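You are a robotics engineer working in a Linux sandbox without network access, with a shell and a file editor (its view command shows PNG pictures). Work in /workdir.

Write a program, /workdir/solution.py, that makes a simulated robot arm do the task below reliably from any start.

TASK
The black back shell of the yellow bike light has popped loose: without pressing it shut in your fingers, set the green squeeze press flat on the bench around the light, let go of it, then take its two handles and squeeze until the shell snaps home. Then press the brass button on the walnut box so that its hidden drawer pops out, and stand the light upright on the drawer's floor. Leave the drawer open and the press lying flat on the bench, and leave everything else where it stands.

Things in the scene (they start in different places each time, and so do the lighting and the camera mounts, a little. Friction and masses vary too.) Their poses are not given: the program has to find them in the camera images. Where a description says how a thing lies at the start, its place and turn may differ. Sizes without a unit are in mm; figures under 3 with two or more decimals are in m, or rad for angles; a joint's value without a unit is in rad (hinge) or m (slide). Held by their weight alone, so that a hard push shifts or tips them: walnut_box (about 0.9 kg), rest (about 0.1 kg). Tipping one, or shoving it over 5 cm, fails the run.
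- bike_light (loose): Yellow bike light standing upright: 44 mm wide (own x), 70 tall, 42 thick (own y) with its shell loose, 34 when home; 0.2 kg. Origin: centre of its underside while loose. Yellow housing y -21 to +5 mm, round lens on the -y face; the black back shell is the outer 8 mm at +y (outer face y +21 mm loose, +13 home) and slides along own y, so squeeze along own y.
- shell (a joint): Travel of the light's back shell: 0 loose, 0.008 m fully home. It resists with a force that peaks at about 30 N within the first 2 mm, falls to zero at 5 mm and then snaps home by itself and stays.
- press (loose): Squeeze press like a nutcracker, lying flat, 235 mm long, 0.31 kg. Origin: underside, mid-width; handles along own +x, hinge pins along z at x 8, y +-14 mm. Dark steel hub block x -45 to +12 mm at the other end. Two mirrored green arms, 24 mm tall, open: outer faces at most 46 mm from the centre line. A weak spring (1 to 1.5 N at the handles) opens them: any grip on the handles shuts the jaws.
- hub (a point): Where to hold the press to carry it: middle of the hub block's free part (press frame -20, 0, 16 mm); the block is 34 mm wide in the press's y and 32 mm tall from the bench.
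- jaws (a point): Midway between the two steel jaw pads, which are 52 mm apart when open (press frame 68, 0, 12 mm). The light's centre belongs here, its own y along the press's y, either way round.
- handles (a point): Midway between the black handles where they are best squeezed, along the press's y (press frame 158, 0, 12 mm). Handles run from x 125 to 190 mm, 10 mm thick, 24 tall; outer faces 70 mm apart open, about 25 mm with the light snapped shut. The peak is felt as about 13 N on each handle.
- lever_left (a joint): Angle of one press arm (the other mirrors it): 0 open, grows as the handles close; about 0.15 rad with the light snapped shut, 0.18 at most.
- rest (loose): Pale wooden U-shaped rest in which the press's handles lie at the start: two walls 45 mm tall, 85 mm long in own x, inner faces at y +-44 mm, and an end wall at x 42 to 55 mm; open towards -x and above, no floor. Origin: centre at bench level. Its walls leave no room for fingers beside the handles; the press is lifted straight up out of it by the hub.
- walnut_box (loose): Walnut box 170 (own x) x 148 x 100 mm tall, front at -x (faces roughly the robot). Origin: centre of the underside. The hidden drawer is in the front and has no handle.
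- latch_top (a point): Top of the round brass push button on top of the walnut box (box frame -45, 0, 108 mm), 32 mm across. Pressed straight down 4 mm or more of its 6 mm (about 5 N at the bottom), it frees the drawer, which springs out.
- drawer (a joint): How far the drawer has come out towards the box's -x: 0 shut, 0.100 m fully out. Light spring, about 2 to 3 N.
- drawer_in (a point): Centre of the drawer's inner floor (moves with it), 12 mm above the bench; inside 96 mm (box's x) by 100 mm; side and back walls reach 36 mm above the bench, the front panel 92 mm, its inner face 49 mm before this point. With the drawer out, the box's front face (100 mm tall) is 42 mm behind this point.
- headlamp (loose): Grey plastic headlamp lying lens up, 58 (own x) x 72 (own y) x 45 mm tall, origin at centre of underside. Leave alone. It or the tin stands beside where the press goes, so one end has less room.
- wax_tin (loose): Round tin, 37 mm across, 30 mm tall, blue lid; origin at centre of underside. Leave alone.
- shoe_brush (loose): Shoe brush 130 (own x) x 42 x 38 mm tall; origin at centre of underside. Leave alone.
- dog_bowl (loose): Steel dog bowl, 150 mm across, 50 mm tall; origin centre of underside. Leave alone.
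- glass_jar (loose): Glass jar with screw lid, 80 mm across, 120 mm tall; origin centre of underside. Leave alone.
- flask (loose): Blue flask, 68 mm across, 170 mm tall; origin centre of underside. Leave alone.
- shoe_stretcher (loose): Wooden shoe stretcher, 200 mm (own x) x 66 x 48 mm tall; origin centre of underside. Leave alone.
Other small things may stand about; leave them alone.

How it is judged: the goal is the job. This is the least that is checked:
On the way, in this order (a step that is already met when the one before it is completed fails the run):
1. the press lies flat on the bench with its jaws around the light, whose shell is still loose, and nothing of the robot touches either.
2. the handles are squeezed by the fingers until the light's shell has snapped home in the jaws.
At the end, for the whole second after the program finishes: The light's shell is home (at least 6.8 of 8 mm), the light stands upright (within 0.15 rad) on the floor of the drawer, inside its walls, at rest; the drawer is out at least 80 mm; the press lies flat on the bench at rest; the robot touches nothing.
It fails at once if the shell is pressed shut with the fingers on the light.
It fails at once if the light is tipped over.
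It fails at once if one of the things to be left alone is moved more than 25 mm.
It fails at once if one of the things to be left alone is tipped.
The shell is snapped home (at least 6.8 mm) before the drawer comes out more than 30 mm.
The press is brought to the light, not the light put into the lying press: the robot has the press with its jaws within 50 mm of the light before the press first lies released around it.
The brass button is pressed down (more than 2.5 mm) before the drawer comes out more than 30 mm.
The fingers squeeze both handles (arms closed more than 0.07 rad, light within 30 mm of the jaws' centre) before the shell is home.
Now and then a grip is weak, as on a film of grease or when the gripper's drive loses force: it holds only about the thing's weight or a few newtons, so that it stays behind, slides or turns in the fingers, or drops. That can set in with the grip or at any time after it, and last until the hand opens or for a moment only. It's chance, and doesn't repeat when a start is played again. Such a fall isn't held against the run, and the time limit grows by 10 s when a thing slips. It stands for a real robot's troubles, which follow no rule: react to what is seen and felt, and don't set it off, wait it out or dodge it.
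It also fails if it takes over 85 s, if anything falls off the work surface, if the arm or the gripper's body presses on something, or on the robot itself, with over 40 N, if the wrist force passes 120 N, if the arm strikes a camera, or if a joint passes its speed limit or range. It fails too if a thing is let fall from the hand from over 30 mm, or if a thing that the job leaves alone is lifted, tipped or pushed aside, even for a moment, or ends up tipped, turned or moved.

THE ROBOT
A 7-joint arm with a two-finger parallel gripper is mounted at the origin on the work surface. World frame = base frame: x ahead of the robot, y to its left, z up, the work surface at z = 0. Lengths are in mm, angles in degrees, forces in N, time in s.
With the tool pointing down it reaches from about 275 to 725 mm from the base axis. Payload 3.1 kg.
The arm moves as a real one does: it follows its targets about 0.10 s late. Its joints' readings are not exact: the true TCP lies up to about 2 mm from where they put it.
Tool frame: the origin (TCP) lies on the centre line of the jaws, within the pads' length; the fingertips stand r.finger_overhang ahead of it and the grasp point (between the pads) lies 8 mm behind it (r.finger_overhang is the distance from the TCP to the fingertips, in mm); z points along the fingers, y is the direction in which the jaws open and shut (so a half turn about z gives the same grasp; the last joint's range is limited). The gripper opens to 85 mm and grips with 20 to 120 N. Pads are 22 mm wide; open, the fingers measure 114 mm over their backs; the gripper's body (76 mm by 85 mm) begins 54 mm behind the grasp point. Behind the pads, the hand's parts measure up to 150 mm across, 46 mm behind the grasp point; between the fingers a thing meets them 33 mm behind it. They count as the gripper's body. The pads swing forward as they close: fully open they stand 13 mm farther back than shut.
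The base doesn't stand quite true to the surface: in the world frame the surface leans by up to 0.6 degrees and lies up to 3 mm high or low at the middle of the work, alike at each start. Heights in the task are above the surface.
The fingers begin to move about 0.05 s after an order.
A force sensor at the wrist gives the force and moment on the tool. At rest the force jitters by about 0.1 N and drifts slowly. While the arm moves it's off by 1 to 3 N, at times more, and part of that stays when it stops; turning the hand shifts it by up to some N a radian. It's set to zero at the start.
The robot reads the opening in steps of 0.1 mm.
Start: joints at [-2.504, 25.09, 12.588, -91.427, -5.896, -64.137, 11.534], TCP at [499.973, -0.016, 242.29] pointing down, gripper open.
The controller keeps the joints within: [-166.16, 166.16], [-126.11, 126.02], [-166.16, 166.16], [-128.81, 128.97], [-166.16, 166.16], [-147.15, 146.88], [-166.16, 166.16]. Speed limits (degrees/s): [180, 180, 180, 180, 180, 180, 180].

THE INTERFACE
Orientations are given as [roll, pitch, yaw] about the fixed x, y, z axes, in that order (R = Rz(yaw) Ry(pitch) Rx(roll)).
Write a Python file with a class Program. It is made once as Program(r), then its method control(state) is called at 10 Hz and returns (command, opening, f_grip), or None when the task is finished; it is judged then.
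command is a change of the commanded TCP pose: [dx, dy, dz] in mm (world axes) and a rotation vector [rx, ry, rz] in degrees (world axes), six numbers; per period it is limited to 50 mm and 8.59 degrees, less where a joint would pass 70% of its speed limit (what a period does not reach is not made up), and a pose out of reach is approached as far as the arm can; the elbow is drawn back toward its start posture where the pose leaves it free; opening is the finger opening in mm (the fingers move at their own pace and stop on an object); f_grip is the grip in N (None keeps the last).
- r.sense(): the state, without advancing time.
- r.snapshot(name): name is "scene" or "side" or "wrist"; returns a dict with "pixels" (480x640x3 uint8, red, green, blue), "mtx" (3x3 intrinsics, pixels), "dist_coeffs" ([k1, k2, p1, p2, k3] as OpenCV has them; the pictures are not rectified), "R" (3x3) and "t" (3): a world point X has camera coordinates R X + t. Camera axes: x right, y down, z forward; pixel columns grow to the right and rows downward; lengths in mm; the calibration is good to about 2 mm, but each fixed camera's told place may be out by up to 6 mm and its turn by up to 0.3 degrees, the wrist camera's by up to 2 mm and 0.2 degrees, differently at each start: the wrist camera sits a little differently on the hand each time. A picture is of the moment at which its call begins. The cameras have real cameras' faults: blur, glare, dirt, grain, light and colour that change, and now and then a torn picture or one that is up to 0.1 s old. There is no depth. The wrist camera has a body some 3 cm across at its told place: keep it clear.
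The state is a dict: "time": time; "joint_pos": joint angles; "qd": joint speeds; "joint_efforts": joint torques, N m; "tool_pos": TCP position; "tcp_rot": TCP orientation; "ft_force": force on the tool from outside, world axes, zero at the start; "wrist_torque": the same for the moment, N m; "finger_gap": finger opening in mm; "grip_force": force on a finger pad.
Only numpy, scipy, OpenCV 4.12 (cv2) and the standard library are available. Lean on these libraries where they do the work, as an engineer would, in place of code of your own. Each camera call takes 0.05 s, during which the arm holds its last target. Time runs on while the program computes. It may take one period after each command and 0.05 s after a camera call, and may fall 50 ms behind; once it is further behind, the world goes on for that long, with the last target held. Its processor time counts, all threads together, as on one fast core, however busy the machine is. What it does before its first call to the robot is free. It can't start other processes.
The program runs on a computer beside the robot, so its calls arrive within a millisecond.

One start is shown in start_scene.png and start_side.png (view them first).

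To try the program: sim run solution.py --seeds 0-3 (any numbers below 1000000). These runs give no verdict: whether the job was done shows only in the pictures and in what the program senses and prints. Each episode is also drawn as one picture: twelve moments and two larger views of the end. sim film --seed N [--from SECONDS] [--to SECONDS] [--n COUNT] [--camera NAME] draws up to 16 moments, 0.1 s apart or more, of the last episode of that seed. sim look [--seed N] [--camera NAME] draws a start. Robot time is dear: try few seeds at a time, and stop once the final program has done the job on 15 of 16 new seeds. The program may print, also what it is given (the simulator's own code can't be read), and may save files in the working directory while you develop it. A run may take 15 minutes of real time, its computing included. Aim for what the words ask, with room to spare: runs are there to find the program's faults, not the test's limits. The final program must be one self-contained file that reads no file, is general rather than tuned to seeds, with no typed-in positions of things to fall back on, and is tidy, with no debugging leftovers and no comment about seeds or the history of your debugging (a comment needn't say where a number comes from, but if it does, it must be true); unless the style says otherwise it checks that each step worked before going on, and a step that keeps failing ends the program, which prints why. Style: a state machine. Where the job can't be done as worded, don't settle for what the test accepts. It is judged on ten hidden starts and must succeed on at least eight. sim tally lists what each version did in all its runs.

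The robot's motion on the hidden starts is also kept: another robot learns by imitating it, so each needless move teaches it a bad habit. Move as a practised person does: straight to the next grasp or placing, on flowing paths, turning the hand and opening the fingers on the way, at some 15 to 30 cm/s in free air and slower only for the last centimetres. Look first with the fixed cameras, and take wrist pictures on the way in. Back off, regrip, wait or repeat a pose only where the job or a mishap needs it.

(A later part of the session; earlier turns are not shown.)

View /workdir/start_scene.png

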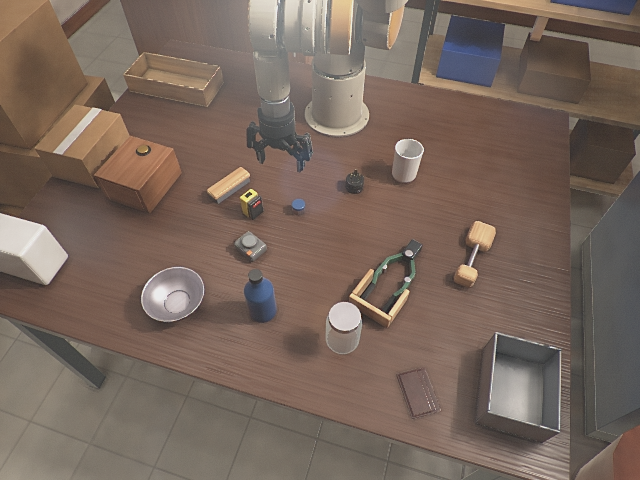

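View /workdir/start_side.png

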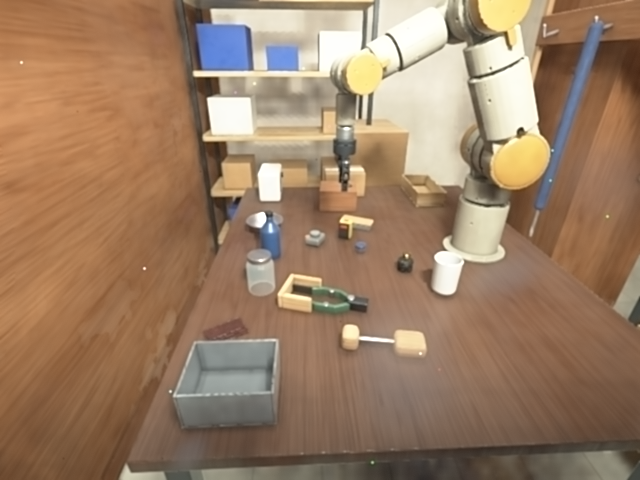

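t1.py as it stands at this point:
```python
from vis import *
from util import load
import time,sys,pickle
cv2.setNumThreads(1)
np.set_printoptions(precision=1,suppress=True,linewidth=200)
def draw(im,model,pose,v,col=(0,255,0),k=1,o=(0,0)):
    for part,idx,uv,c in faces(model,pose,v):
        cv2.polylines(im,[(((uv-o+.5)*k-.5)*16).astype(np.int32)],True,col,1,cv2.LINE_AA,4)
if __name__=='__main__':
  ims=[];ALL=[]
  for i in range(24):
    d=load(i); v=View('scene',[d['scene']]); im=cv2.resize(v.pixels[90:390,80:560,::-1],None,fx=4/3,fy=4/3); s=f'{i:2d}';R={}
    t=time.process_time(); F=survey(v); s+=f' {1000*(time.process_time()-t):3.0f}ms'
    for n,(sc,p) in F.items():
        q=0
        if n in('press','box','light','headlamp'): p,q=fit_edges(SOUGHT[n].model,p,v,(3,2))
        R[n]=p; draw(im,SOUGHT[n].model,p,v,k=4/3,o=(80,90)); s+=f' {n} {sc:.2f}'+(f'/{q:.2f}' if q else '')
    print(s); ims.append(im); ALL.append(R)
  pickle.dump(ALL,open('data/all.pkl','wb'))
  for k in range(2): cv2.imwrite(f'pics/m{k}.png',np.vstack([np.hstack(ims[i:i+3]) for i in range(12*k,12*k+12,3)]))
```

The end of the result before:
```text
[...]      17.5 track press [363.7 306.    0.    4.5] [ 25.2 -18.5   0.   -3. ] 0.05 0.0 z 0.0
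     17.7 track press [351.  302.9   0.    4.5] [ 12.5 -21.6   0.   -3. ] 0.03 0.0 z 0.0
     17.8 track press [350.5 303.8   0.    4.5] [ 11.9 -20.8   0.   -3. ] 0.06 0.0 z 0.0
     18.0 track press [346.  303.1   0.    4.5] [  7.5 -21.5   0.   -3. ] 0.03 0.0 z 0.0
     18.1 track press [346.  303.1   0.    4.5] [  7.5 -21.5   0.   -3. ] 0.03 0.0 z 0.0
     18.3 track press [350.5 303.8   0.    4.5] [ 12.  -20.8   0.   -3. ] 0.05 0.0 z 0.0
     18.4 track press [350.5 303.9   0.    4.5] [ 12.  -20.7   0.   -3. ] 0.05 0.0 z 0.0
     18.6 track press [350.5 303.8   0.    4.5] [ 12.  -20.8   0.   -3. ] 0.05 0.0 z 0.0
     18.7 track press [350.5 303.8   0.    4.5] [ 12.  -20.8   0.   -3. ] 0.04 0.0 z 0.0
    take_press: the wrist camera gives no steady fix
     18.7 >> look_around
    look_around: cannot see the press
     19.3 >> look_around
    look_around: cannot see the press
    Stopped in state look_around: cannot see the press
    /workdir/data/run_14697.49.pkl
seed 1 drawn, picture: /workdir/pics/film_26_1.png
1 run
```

```bash
cd /workdir; cat > show.py <<'E'
import sys,pickle,cv2,numpy as np,glob,os
np.set_printoptions(precision=1,suppress=True,linewidth=220)
def get(k): return pickle.load(open(glob.glob(f'/workdir/data/run_*{k}*.pkl')[0],'rb'))
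if __name__=='__main__':
    rows,pics,things=get(sys.argv[1]); a,b=float(sys.argv[3]),float(sys.argv[4])
    if sys.argv[2]=='r':
        for i,r in enumerate(rows):
            if a<=r['time']<=b: print(f"{r['time']:5.2f}",r['hand'],'err',r['tool_pos']-rows[max(i-1,0)]['hand'][:3],'F',r['ft_force'],'M',(100*r['wrist_torque']).round(0),f"gap {r['finger_gap']:.1f}/{r['opening']:.0f} g {r['grip_force']:.1f}")
    else:
        ims=[]
        for p in pics:
            if a<=p['st']['time']<=b and p['name']==(sys.argv[5] if len(sys.argv)>5 else 'wrist'):
                im=cv2.resize(p['pixels'][:,:,::-1],(480,360),interpolation=cv2.INTER_AREA); cv2.putText(im,f"{p['st']['time']:.1f}",(5,20),0,.7,(0,0,255),2); ims.append(im)
        ims=ims[:16]; ims+=[ims[0]*0]*(-len(ims)%4)
        cv2.imwrite('/workdir/pics/a.png',np.vstack([np.hstack(ims[i:i+4]) for i in range(0,len(ims),4)]))
E
python3 show.py 14697 r 0 13.3; python3 show.py 14697 p 0 14
```

View /workdir/pics/a.png

```text
 0.00 [498.4  -2.4 240.9  -0.3  -0. ] err [1.5 3.2 1.2] F [0. 0. 0.] M [ 0. -1.  0.] gap 85.4/58 g 0.0
 0.61 [494.1 -11.7 237.4  -1.1  -0. ] err [1.5 3.1 1.3] F [-0.   0.1 -0.1] M [-1. -1. -0.] gap 79.9/58 g 0.0
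 0.71 [486.8 -27.1 231.4  -2.5  -0. ] err [ 6.7 10.8  4.9] F [1.  1.7 0.1] M [13. -7.  0.] gap 66.2/58 g 0.0
 0.81 [477.2 -47.8 223.3  -4.3  -0. ] err [ 9.1 15.4  6.9] F [0.5 0.7 0.4] M [ 7. -2.  1.] gap 58.0/58 g 0.0
 0.91 [467.1 -69.3 214.9  -6.2  -0. ] err [ 9.8 18.7  8. ] F [ 0.   1.1 -0.2] M [ 4. -2.  1.] gap 58.0/58 g 0.0
 1.01 [457.1 -90.7 206.3  -8.   -0. ] err [ 9.5 18.4  8.3] F [-0.6 -0.6  0.3] M [-3.  1.  0.] gap 58.0/58 g 0.0
 1.11 [ 447.1 -112.2  197.6   -9.8   -0. ] err [ 9.5 18.   9.1] F [-0.9  0.  -0.5] M [-1.  2.  1.] gap 58.0/58 g 0.0
 1.21 [ 437.1 -133.6  188.8  -11.5   -0. ] err [10.2 17.8 11.3] F [-0.4 -0.  -0.6] M [-1.  1. -1.] gap 58.0/58 g 0.0
 1.31 [ 427.1 -155.   179.8  -13.2   -0. ] err [10.7 17.7 12.4] F [-0.8  0.1  0.8] M [-0.  2.  0.] gap 58.0/58 g 0.0
 1.41 [ 417.1 -176.4  170.7  -14.9   -0. ] err [10.7 17.7 12.5] F [-0.1 -0.1 -0.2] M [-1.  1. -1.] gap 58.0/58 g 0.0
 1.51 [ 407.1 -197.8  161.4  -16.5   -0. ] err [10.7 17.7 12.5] F [-0.8 -0.2  0.1] M [-1.  2.  0.] gap 58.0/58 g 0.0
 1.61 [ 397.1 -219.2  151.9  -18.    -0. ] err [10.8 17.6 12.7] F [-1.3  1.  -0.7] M [-0.  2. -1.] gap 58.0/58 g 0.0
 1.71 [ 387.1 -240.6  142.1  -19.5   -0. ] err [10.8 17.6 12.9] F [-1.3 -0.7 -0.4] M [ 0.  2. -1.] gap 58.0/58 g 0.0
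 1.81 [ 377.2 -261.9  132.1  -20.8   -0. ] err [10.8 17.5 13.1] F [-1.3  0.2  0.6] M [-1.  2. -1.] gap 58.0/58 g 0.0
 1.91 [ 367.2 -283.2  121.5  -22.    -0. ] err [10.8 17.4 13.3] F [-0.4 -0.2  0.8] M [-2. -1. -1.] gap 58.0/58 g 0.0
 2.01 [ 357.4 -304.3  110.5  -23.    -0. ] err [ 9.  18.3 12.8] F [-0.8 -0.7 -0.1] M [-2.  0. -1.] gap 58.0/58 g 0.0
 2.11 [ 347.6 -325.2   98.4  -23.7   -0. ] err [ 7.5 19.5 12.5] F [-1.4 -0.1 -0.1] M [-0.  1. -2.] gap 58.0/58 g 0.0
 2.21 [ 338.9 -343.9   85.8  -23.9    0. ] err [ 7.2 19.1 13.6] F [-0.3  0.6 -0.3] M [ 0. -0. -1.] gap 58.0/58 g 0.0
 2.36 [ 333.3 -355.7   74.7  -23.9    0. ] err [ 2.7 13.9 12.6] F [-2.2  0.9  0.9] M [11.  9. -2.] gap 58.0/58 g 0.0
 2.46 [ 331.8 -359.1   66.   -23.9    0. ] err [ 3.8 10.7 13.2] F [-1.8 -1.5 -0.5] M [-8.  5. -2.] gap 58.0/58 g 0.0
 2.56 [ 326.  -360.5   59.2  -24.1    0. ] err [-1.3  2.1 10.5] F [-1.7 -1.3 -0.7] M [-12.   5.  -1.] gap 58.0/58 g 0.0
 2.71 [ 324.8 -360.8   52.4  -24.2    0. ] err [4.1 0.6 6.2] F [-1.5  0.3 -0.2] M [ 8.  4. -2.] gap 58.0/58 g 0.0
 2.86 [ 324.6 -361.3   44.2  -23.5    0. ] err [ 3.2 -1.7  7.5] F [-1.7 -0.4  0.3] M [-1.  6. -2.] gap 58.0/58 g 0.0
 3.01 [ 324.6 -361.3   31.8  -23.5    0. ] err [ 0.8 -0.8  7.7] F [-2.1 -0.2  0.6] M [ 1.  6. -2.] gap 58.0/58 g 0.0
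 3.11 [ 324.6 -361.3   20.8  -23.5    0. ] err [ 1.3 -2.1 12.4] F [-1.  -1.1  0.5] M [-3.  1. -2.] gap 58.0/58 g 0.0
 3.21 [ 324.6 -361.3   17.   -23.5    0. ] err [ 0.7 -1.1 10.4] F [-0.6 -0.7 -1.1] M [-1.  0. -1.] gap 58.0/58 g 0.0
 3.31 [ 324.6 -361.3   17.   -23.5    0. ] err [-0.4  0.3  2.8] F [-1.3 -0.2 -1.3] M [-1.  1. -2.] gap 58.0/20 g 0.0
 3.41 [ 324.6 -361.3   17.   -23.5    0. ] err [-0.5  0.2 -1. ] F [-0.9 -0.7 -0.6] M [-3.  0. -2.] gap 52.1/20 g 0.0
 3.51 [ 324.6 -361.3   17.   -23.5    0. ] err [ 0.  -0.6 -0.5] F [-0.8 -0.8  0.1] M [-4. -2. -1.] gap 37.3/20 g 0.0
 3.61 [ 324.6 -361.3   17.   -23.5    0. ] err [ 0.2 -1.3 -0.2] F [-3.4  3.4  8.2] M [65. 47. -0.] gap 32.4/20 g 102.5
 3.71 [ 324.6 -361.3   21.1  -23.5    0. ] err [ 0.4 -1.5 -0.2] F [ 0.2  0.9 14.5] M [ 31. -16.  -2.] gap 32.4/20 g 103.2
 3.81 [ 324.6 -361.3   33.1  -23.5    0. ] err [ 0.4 -1.5 -4.3] F [-0.4 -0.7 11.8] M [-3. -4. -4.] gap 32.4/20 g 103.2
 3.91 [ 324.6 -361.3   52.9  -23.5    0. ] err [ -0.7   0.3 -14.3] F [-1.4 -0.3 -5.6] M [ 6.  9. -2.] gap 32.4/20 g 101.2
 4.01 [ 324.6 -361.3   70.3  -23.5    0. ] err [ -1.8   0.6 -20.9] F [-1.1 -0.4 -5.1] M [ 1.  7. -2.] gap 32.4/20 g 101.1
 4.11 [ 326.4 -357.4   80.2  -23.4    0. ] err [ -2.4  -0.2 -18.3] F [-0.4 -1.1 -2.4] M [-5.  5. -2.] gap 32.4/20 g 101.1
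 4.21 [ 332.2 -344.4   88.3  -23.     0. ] err [ -4.4  -3.9 -10.9] F [-1.4 -1.6 -1.9] M [-5. 16. -2.] gap 32.4/20 g 101.1
 4.31 [ 341.4 -323.4   96.2  -22.3    0. ] err [ -8.7 -14.8  -8. ] F [-2.7 -1.9 -3.6] M [-9. 34. -4.] gap 32.4/20 g 101.1
 4.41 [ 351.9 -299.7  102.9  -21.6    0. ] err [ -9.1 -24.4  -6.9] F [-1.2 -2.3 -1.9] M [-17.   7.  -3.] gap 32.4/20 g 101.1
 4.51 [ 362.5 -275.8  108.4  -20.9    0. ] err [ -9.4 -25.5  -6.3] F [-1.6 -0.7 -2.7] M [-2. 16. -2.] gap 32.4/20 g 101.2
 4.61 [ 373.1 -251.6  113.1  -20.2    0. ] err [ -8.1 -24.5  -5.2] F [-0.3 -0.6 -2.4] M [ 5.  9. -2.] gap 32.4/20 g 101.2
 4.71 [ 383.8 -227.4  117.2  -19.5    0. ] err [ -7.8 -24.3  -4.2] F [-0.5 -1.6 -3.3] M [ 3. 13. -0.] gap 32.4/20 g 101.2
 4.81 [ 394.5 -203.1  120.8  -18.8    0. ] err [ -7.9 -24.3  -3.5] F [-1.1 -0.5 -2.7] M [ 4. 12. -2.] gap 32.4/20 g 101.2
 4.91 [ 405.3 -178.8  124.   -18.1    0. ] err [ -8.3 -24.7  -2.9] F [-1.2 -0.7 -3.3] M [ 4. 11. -2.] gap 32.4/20 g 101.2
 5.01 [ 416.1 -154.4  126.8  -17.5    0. ] err [ -9.1 -25.6  -2.3] F [-1.3 -0.6 -2.6] M [ 3. 12. -1.] gap 32.4/20 g 101.2
 5.11 [ 426.8 -130.   129.1  -16.9    0. ] err [ -9.4 -25.8  -1.8] F [-1.  -0.6 -2.9] M [-0. 13. -1.] gap 32.4/20 g 101.2
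 5.21 [ 437.7 -105.5  130.9  -16.3    0. ] err [-10.9 -24.6  -2.2] F [-0.5 -0.4 -3.1] M [ 3.  8. -1.] gap 32.4/20 g 101.2
 5.31 [448.5 -81.  132.2 -15.8   0. ] err [-13.4 -23.9  -2.8] F [-1.8 -0.4 -3.4] M [ 3. 18. -2.] gap 32.4/20 g 101.1
 5.41 [459.3 -56.4 132.8 -15.3   0. ] err [-12.7 -24.3  -1.6] F [-1.5 -0.8 -4.2] M [ 2. 13. -2.] gap 32.4/20 g 101.1
 5.51 [470.2 -31.8 132.4 -14.9   0. ] err [-11.6 -24.7   1.1] F [-0.9 -0.5 -2.6] M [ 1. 13. -1.] gap 32.4/20 g 101.1
 5.61 [480.8  -7.9 130.4 -14.7   0. ] err [-10.9 -24.9   3. ] F [-0.8 -0.1 -3.1] M [ 2. 13. -2.] gap 32.4/20 g 101.1
 5.71 [488.6   9.8 126.5 -14.7   0. ] err [-10.7 -24.4   4.4] F [-1.2 -0.6 -3.9] M [ 3. 13. -1.] gap 32.4/20 g 101.1
 5.86 [492.7  19.2 120.5 -14.7   0. ] err [ -6.6 -14.7   5.6] F [-1.  -0.5 -2.3] M [ 3. 14. -2.] gap 32.4/20 g 101.1
 5.96 [488.   19.8 113.  -13.9   0. ] err [ -5.3 -12.3   7.6] F [-0.7  0.5 -3.4] M [15.  4.  0.] gap 32.4/20 g 101.1
 6.11 [488.3  20.6 106.  -15.3   0. ] err [ 2.7 -1.1  7.1] F [-2.6  0.3 -3.5] M [ 5. 33. -1.] gap 32.4/20 g 101.1
 6.26 [488.3  20.6  99.  -15.3   0. ] err [ 0.1 -0.6  6.9] F [-2.1  0.2 -2.6] M [ 6. 28.  1.] gap 32.4/20 g 101.1
 6.36 [488.3  20.6  87.8 -15.3   0. ] err [ 1.2 -0.9  7.7] F [-0.5 -0.3 -3.1] M [ 1.  7. -1.] gap 32.4/20 g 101.1
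 6.46 [488.3  20.6  74.9 -15.3   0. ] err [ 1.1 -0.5 10.6] F [-0.7 -0.6 -2.8] M [ 1. 12. -2.] gap 32.4/20 g 101.1
 6.56 [488.3  20.6  61.9 -15.3   0. ] err [ 0.8 -0.6 12.1] F [-0.9 -0.  -2.6] M [ 1. 12. -1.] gap 32.4/20 g 101.1
 6.66 [488.3  20.6  48.9 -15.3   0. ] err [ 0.1 -0.7 11.6] F [-1.1 -0.8 -3.2] M [ 1. 12. -1.] gap 32.4/20 g 101.1
 6.76 [488.3  20.6  36.  -15.3   0. ] err [-0.1 -0.6 11.3] F [-0.6 -0.7 -2.8] M [ 1. 11. -1.] gap 32.4/20 g 101.1
 6.86 [488.3  20.6  26.5 -15.3   0. ] err [ 0.  -0.6 11.3] F [-0.5  0.  -3.1] M [ 1. 12. -1.] gap 32.4/20 g 101.1
 6.96 [488.3  20.6  23.6 -15.3   0. ] err [-0.2 -0.6  8.2] F [-1.2 -0.1 -3.5] M [ 2. 11. -1.] gap 32.4/20 g 101.1
 7.06 [488.3  20.6  21.4 -15.3   0. ] err [-0.9 -0.7  2.1] F [-0.5 -0.5 -4.4] M [ 2. 11. -1.] gap 32.4/20 g 101.1
 7.16 [488.3  20.6  19.3 -15.3   0. ] err [-0.4 -0.7  1.6] F [-0.7 -0.1 -3.1] M [ 2.  9. -1.] gap 32.4/20 g 101.1
 7.26 [488.3  20.6  17.1 -15.3   0. ] err [ 0.3 -0.8  2.5] F [-0.8 -0.6 -2.9] M [ 1. 10. -3.] gap 32.4/20 g 101.1
 7.36 [488.3  20.6  14.9 -15.3   0. ] err [ 0.2 -0.8  2.6] F [-1.1 -0.6 -2.7] M [ 1. 10. -2.] gap 32.4/20 g 101.1
 7.46 [488.3  20.6  12.7 -15.3   0. ] err [-0.1 -0.8  2.3] F [-0.7 -0.5 -2.8] M [ 2. 11. -1.] gap 32.4/20 g 101.1
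 7.56 [488.3  20.6  10.5 -15.3   0. ] err [-0.5 -0.9  2.1] F [-0.8 -0.6 -3.1] M [ 1. 12. -1.] gap 32.4/20 g 101.1
 7.66 [488.3  20.6  14.4 -15.3   0. ] err [ 0.1 -1.   3.9] F [-8.3  5.7 43. ] M [162. 163.   3.] gap 32.4/20 g 106.8
 7.76 [488.3  20.6  14.4 -15.3   0. ] err [ 0.1 -1.  -0.1] F [-11.6   7.5  60.8] M [213. 236.  -3.] gap 32.4/20 g 109.3
 7.86 [488.3  20.6  14.4 -15.3   0. ] err [ 0.1 -1.  -0.1] F [-11.5   7.6  60.6] M [215. 235.  -2.] gap 32.4/48 g 109.3
 7.96 [488.3  20.6  14.4 -15.3   0. ] err [-0.9 -1.  -2.1] F [-0.3  0.4 -0.4] M [ 3.  0. -1.] gap 38.3/48 g 0.0
 8.06 [488.3  20.6  18.2 -15.3   0. ] err [ 0.7 -1.  -0.8] F [2.  0.5 2.1] M [  2. -25.  -0.] gap 48.0/78 g 0.0
 8.16 [488.3  20.6  29.4 -15.3   0. ] err [-1.7 -1.5 -5.9] F [-0.3 -0.7 -0.8] M [-4.  1. -1.] gap 53.9/78 g 0.0
 8.26 [488.3  20.6  47.4 -15.3   0. ] err [ -3.1  -1.2 -13. ] F [-1.3  0.  -1.8] M [ 3.  4. -1.] gap 68.3/78 g 0.0
 8.36 [488.8  20.4  62.1 -15.3   0. ] err [ -2.5  -2.3 -17.7] F [-1.  -1.1 -1. ] M [-6. -0. -1.] gap 77.9/78 g 0.0
 8.46 [495.7  18.5  71.4 -15.3   0.4] err [ -0.9  -0.1 -13.8] F [-0.3  0.   0.4] M [ 3. -1. -0.] gap 78.0/78 g 0.0
 8.56 [511.1  14.3  79.  -15.3   1.1] err [-5.7  1.6 -7.7] F [-1.8 -0.1  0.6] M [-1.  8. -1.] gap 78.0/78 g 0.0
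 8.66 [533.5   8.2  84.  -15.3   2.1] err [-14.1   4.6  -6. ] F [-2.5 -0.1 -0. ] M [ 0. 11. -1.] gap 78.0/78 g 0.0
 8.76 [557.3   1.8  86.1 -15.3   3.1] err [-20.9   6.9  -3.3] F [-2.1 -0.4 -0.8] M [-0. 18. -2.] gap 78.0/78 g 0.0
 8.86 [581.2  -4.8  85.9 -15.3   4.1] err [-20.3   7.1   2.4] F [-1.1 -1.1  1.1] M [-1.  5. -2.] gap 78.0/78 g 0.0
 8.96 [605.2 -11.3  83.5 -15.3   4.9] err [-20.8   7.1   4.5] F [-1.4 -0.4  0.5] M [-0.  6. -1.] gap 78.0/78 g 0.0
 9.06 [629.1 -17.8  78.4 -15.3   5.7] err [-21.3   7.1   6. ] F [-0.4 -0.8 -0.1] M [-0.  8. -1.] gap 78.0/78 g 0.0
 9.16 [648.  -23.   70.5 -15.3   6. ] err [-21.4   7.1   8.5] F [-1.2 -0.3  0.8] M [ 0.  8. -2.] gap 78.0/78 g 0.0
 9.31 [658.1 -25.7  61.  -15.3   6. ] err [-15.1   4.5   9.4] F [-2.7 -0.7  0.2] M [-3. 24. -3.] gap 78.0/78 g 0.0
 9.41 [657.8 -27.6  52.3 -16.7   6. ] err [-9.7  4.  12.4] F [-0.2  0.  -0.4] M [ 2.  2. -1.] gap 78.0/78 g 0.0
 9.56 [656.2 -27.8  45.6 -16.3   6. ] err [0.2 1.7 8.5] F [-0.2 -0.9  0.3] M [-5.  6. -1.] gap 78.0/78 g 0.0
 9.71 [656.  -27.4  38.8 -15.9   6. ] err [1.3 0.8 6.9] F [-1.4 -0.3  0. ] M [ 1. 13. -1.] gap 78.0/78 g 0.0
 9.86 [656.  -27.4  30.4 -15.9   6. ] err [ 1.1 -0.4  7.4] F [-1.6 -0.3  0.1] M [ 3. 17. -2.] gap 78.0/78 g 0.0
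 9.96 [656.  -27.4  19.7 -15.9   6. ] err [ 1.4 -0.5  9.5] F [-1.  -0.5  0.4] M [ 1.  9. -1.] gap 78.0/78 g 0.0
10.06 [656.  -27.4  15.9 -15.9   6. ] err [ 0.8 -0.7 10.6] F [-0.6  0.1  0.7] M [ 4. 10. -1.] gap 78.0/78 g 0.0
10.16 [656.  -27.4  15.9 -15.9   6. ] err [-0.6 -1.8  3.4] F [-1.1 -0.7 -0.5] M [-1. 11. -2.] gap 78.0/10 g 0.0
10.26 [656.  -27.4  15.9 -15.9   6. ] err [-1.4 -1.7 -1.3] F [-1.  -0.3 -0.5] M [ 2. 11. -1.] gap 72.3/10 g 0.0
10.36 [656.  -27.4  15.9 -15.9   6. ] err [ 0.1 -2.2 -0. ] F [-1.2 -0.4  6.6] M [ 1. 11. -2.] gap 58.0/10 g 2.8
10.46 [656.  -27.4  15.9 -15.9   6. ] err [ 0.2 -2.6  0.1] F [-6.   1.1 18. ] M [29. 88.  0.] gap 42.9/10 g 15.6
10.56 [656.  -27.4  15.9 -15.9   6. ] err [ 1.3 -2.5  0.6] F [-3.8  1.4 20.8] M [35. 47. -1.] gap 29.7/10 g 37.5
10.66 [656.  -27.4  15.9 -15.9   6. ] err [ 1.2 -2.6  0.7] F [-2.6  1.3 19.8] M [27. 14. -1.] gap 29.4/78 g 37.6
10.76 [656.  -27.4  15.9 -15.9   6. ] err [ 0.2 -2.6 -0.6] F [-0.2 -0.2  1.4] M [ -3. -14.  -1.] gap 35.3/78 g 1.0
10.86 [656.  -27.4  15.9 -15.9   6. ] err [-1.  -2.7 -1. ] F [-1.1 -0.1 -0.1] M [ 2. 16. -1.] gap 50.0/78 g 1.2
10.96 [656.  -27.4  15.9 -15.9   6. ] err [-1.3 -2.2 -1.6] F [-1.8 -0.3 -1.2] M [ 3. 24. -0.] gap 64.7/78 g 1.0
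11.06 [656.  -27.4  19.9 -15.9   6. ] err [-0.6 -1.1 -1.2] F [-1.  -0.2  0.6] M [ 2.  7. -0.] gap 77.5/78 g 0.0
11.16 [656.  -27.4  31.5 -15.9   6. ] err [-1.  -0.4 -5.5] F [-1.2 -0.6 -0.7] M [ 1. 12. -2.] gap 78.0/78 g 0.0
11.26 [655.  -24.4  42.7 -15.7   5.9] err [  0.2   0.8 -12.4] F [-0.3  0.  -0.8] M [ 4.  7. -1.] gap 78.0/78 g 0.0
11.36 [651.1 -12.8  52.7 -14.7   5.7] err [  1.7  -2.9 -10.8] F [-0.4 -0.6  0.1] M [-2.  9. -2.] gap 78.0/78 g 0.0
11.46 [644.7   6.3  63.9 -13.1   5.3] err [  5.4 -12.5  -7.6] F [-0.2 -0.6  0.5] M [ 1.  5. -1.] gap 78.0/78 g 0.0
11.56 [637.3  28.2  74.4 -11.4   4.8] err [  6.5 -24.5  -8.8] F [-0.9 -2.9  0.1] M [-17.   7.  -2.] gap 78.0/78 g 0.0
11.66 [629.8  50.5  83.9  -9.6   4.4] err [  7.  -24.7  -9. ] F [-1.2 -1.4 -0. ] M [-2.  8. -2.] gap 78.0/78 g 0.0
11.76 [622.2  73.1  92.7  -7.8   3.9] err [  7.4 -21.3  -7.7] F [-0.1 -0.6  0.5] M [ 2.  8. -1.] gap 78.0/0 g 0.0
11.86 [614.5  95.9 100.9  -6.1   3.5] err [  7.4 -20.4  -7. ] F [-1.1 -0.1  0.7] M [ 1.  8. -1.] gap 72.3/0 g 0.0
11.96 [606.7 118.8 108.7  -4.4   3. ] err [  7.2 -20.7  -6.7] F [ 0.1 -0.7  0.5] M [-1.  7. -1.] gap 58.0/0 g 0.0
12.06 [598.9 141.9 116.2  -2.7   2.6] err [  7.2 -20.9  -6.4] F [-0.  -0.1 -0. ] M [-1.  5. -0.] gap 42.9/0 g 0.0
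12.16 [591.1 165.2 123.3  -1.    2.2] err [  7.2 -21.1  -5.9] F [-0.1  0.  -0.5] M [-1.  6.  0.] gap 27.4/0 g 0.0
12.26 [583.2 188.6 130.    0.6   1.8] err [  6.5 -21.5  -5.9] F [0.  0.6 0.3] M [-1.  4. -1.] gap 12.2/0 g 0.0
12.36 [575.3 212.2 136.3   2.1   1.4] err [  4.2 -22.4  -7. ] F [-0.3 -0.4 -0.2] M [-3.  7. -1.] gap 0.1/0 g 0.0
12.46 [567.3 235.9 142.2   3.6   1. ] err [  3.9 -22.6  -6.8] F [0.1 0.1 0.5] M [-1.  2.  1.] gap 0.0/0 g 0.0
12.56 [559.2 259.9 147.6   4.9   0.6] err [  3.8 -22.5  -6.4] F [ 0.5 -0.   0.5] M [-1.  1. -1.] gap 0.0/0 g 0.0
12.66 [551.  284.1 152.4   6.1   0.3] err [  3.3 -22.3  -6.1] F [ 0.3 -0.3  0.7] M [-2.  1.  1.] gap 0.0/0 g 0.0
12.76 [542.7 308.7 156.    7.    0.1] err [  3.1 -22.6  -5.4] F [-0.4 -0.3  0.8] M [-2.  1.  1.] gap 0.0/0 g 0.0
12.86 [529.8 331.1 157.4   6.7   0. ] err [  4.1 -22.9  -2.1] F [ 0.3  0.  -0.3] M [-2.  0.  1.] gap 0.0/0 g 0.0
13.01 [522.1 346.  155.7   6.4   0. ] err [  8.4 -15.5   2.5] F [0.7 0.5 0.9] M [ 6. -3.  0.] gap 0.0/0 g 0.0
13.11 [519.9 352.5 149.9   6.4   0. ] err [  6.8 -16.3   3.4] F [0.3 0.8 0.6] M [-2.  2.  1.] gap 0.0/0 g 0.0
13.21 [519.8 352.7 143.    6.4   0. ] err [-0.5 -5.4  7.5] F [-0.4  1.7  1.2] M [9. 9. 1.] gap 0.0/0 g 0.0
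```

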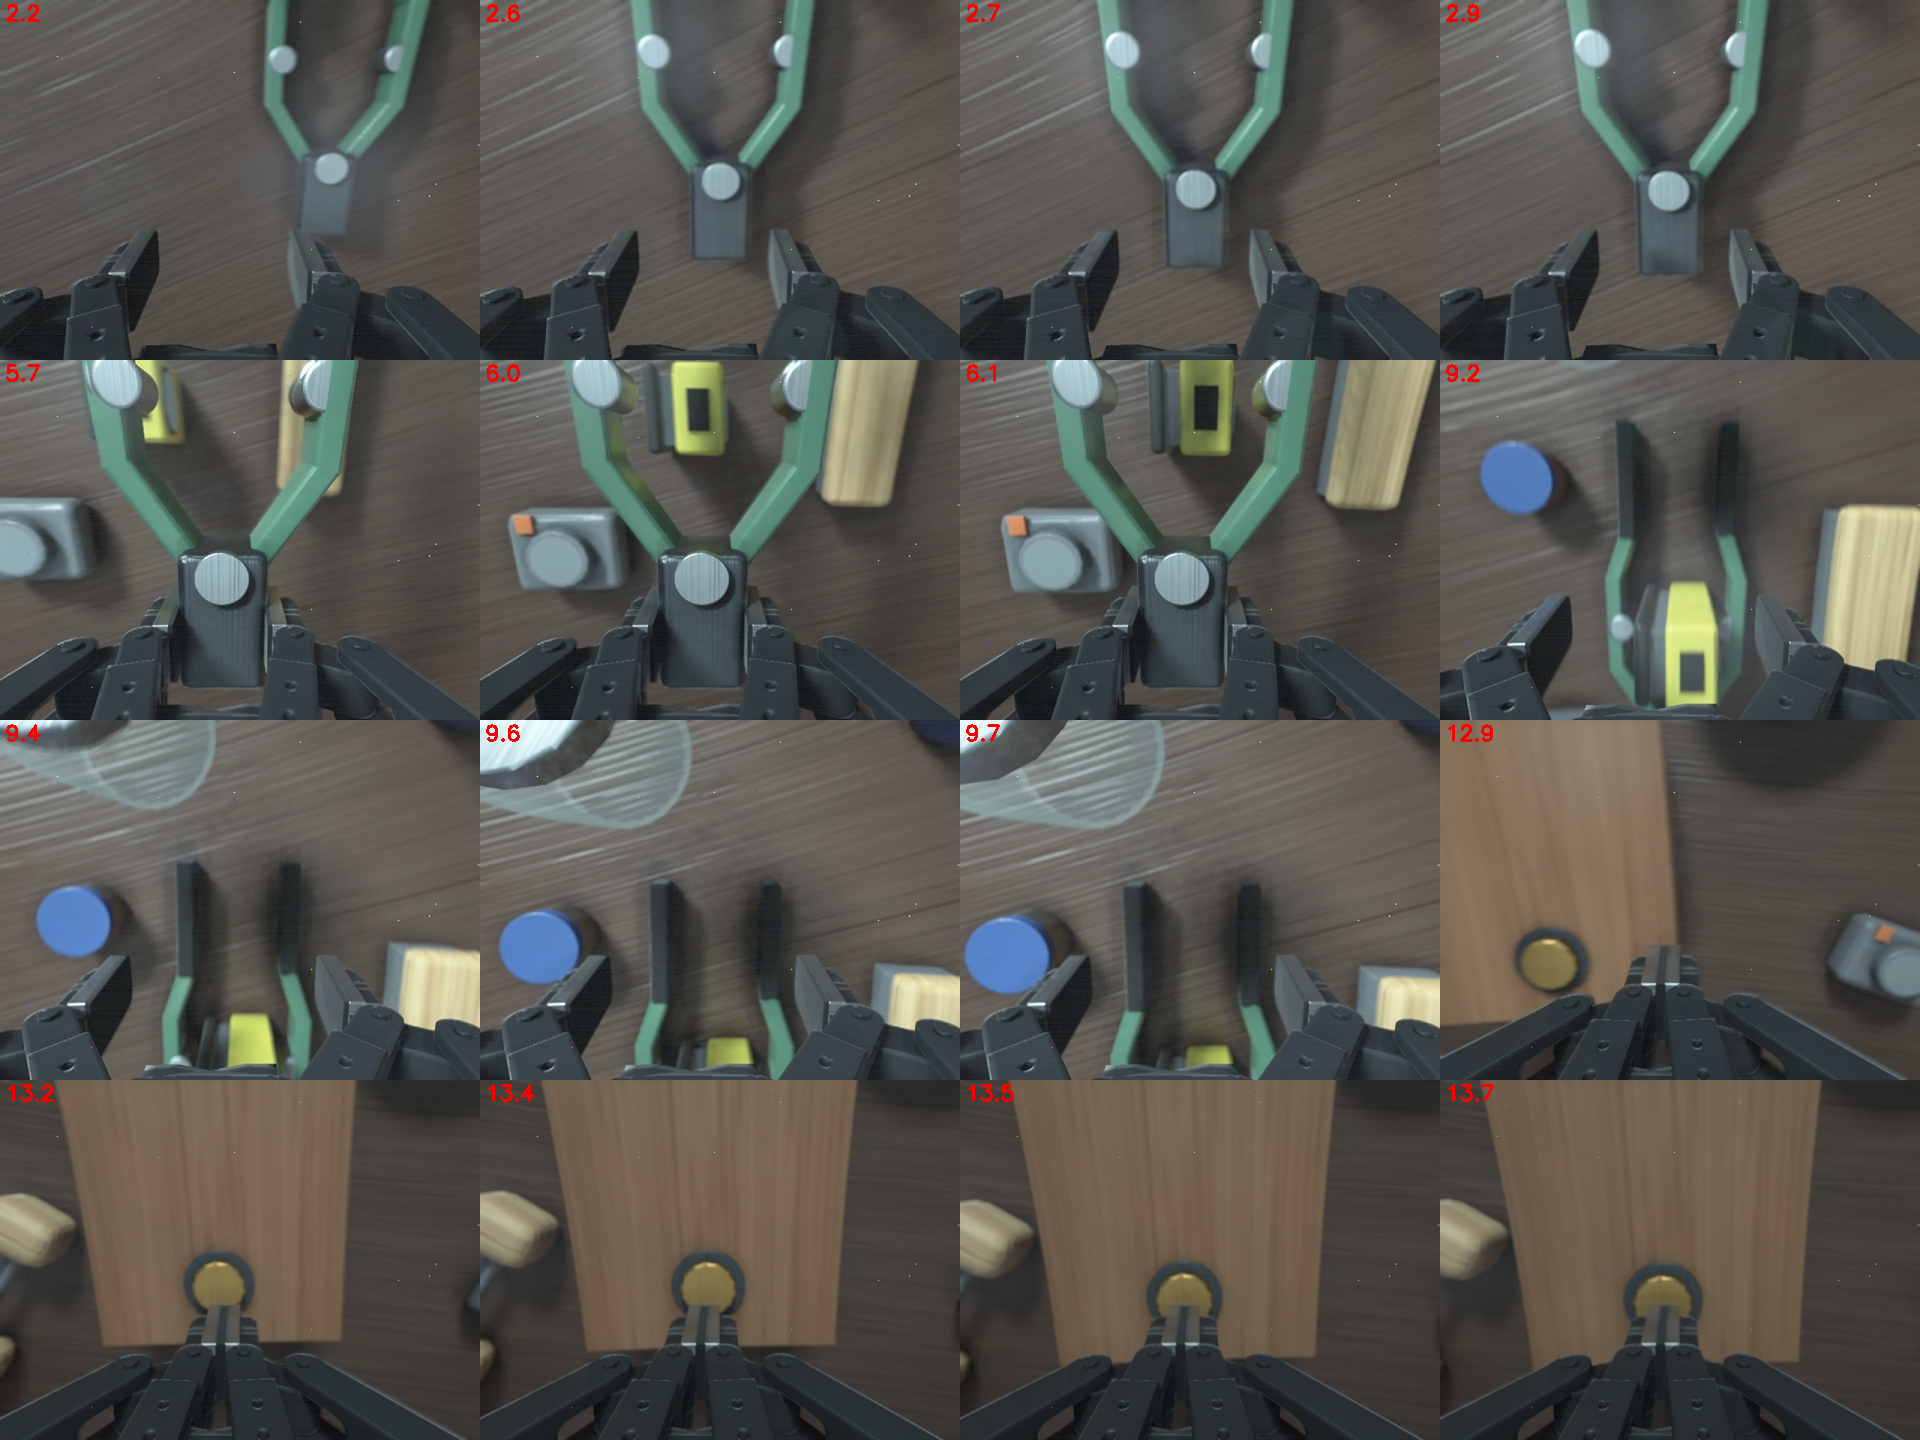

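```bash
cd /workdir; cat > t6.py <<'E'
from t1 import *
from show import get
rows,pics,things=get('14697'); ims=[]
for t,M,p in((2.86,PRESS,[343,-369.3,-2,-24.2]),(6.11,PRESS,[505,15,96,-14.7]),(9.71,PRESS,[504.1,16,-2,-15.5]),(13.2,BOX,[564.2,360,-3,7.4])):
    P=min(pics,key=lambda p:abs(p['st']['time']-t)); v=View('wrist',[P]); p=np.array(p,float)
    p,q=fit_edges(M,p,v,(12,7,5,4),10); print(p,q,P['st']['tool_pos'],P['st']['tcp_rot'])
    im=cv2.resize(v.pixels[:,:,::-1],None,fx=1.5,fy=1.5)
    pts,n,f,_=find_edges(M,p,v,6)
    for a,b in zip(v.project(place(p,pts)),f):
        cv2.circle(im,tuple(((a+.5)*1.5).astype(int)),1,(0,0,255),-1); cv2.circle(im,tuple(((b+.5)*1.5).astype(int)),1,(0,255,255),-1)
    ims.append(im)
cv2.imwrite('pics/a.png',np.vstack([np.hstack(ims[:2]),np.hstack(ims[2:])]))
E
python3 t6.py
```

View /workdir/pics/a.png

```text
[ 342.1 -368.4   -2.8  -24.1] 0.5384615384615384 [ 327.9 -362.6   59.9] [179.9  -0.3 -24.2]
[509.5  15.6 101.1 -15.4] 0.51 [490.7  18.7 120.1] [-180.     0.1  -14.5]
[504.7  16.4  -5.1 -16.1] 0.7068965517241379 [657.5 -27.   52.5] [-179.9   -5.9  -16.5]
[562.6 361.5  -4.    8.6] 0.7433628318584071 [519.4 347.1 157.5] [-179.8    0.     6.8]
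```

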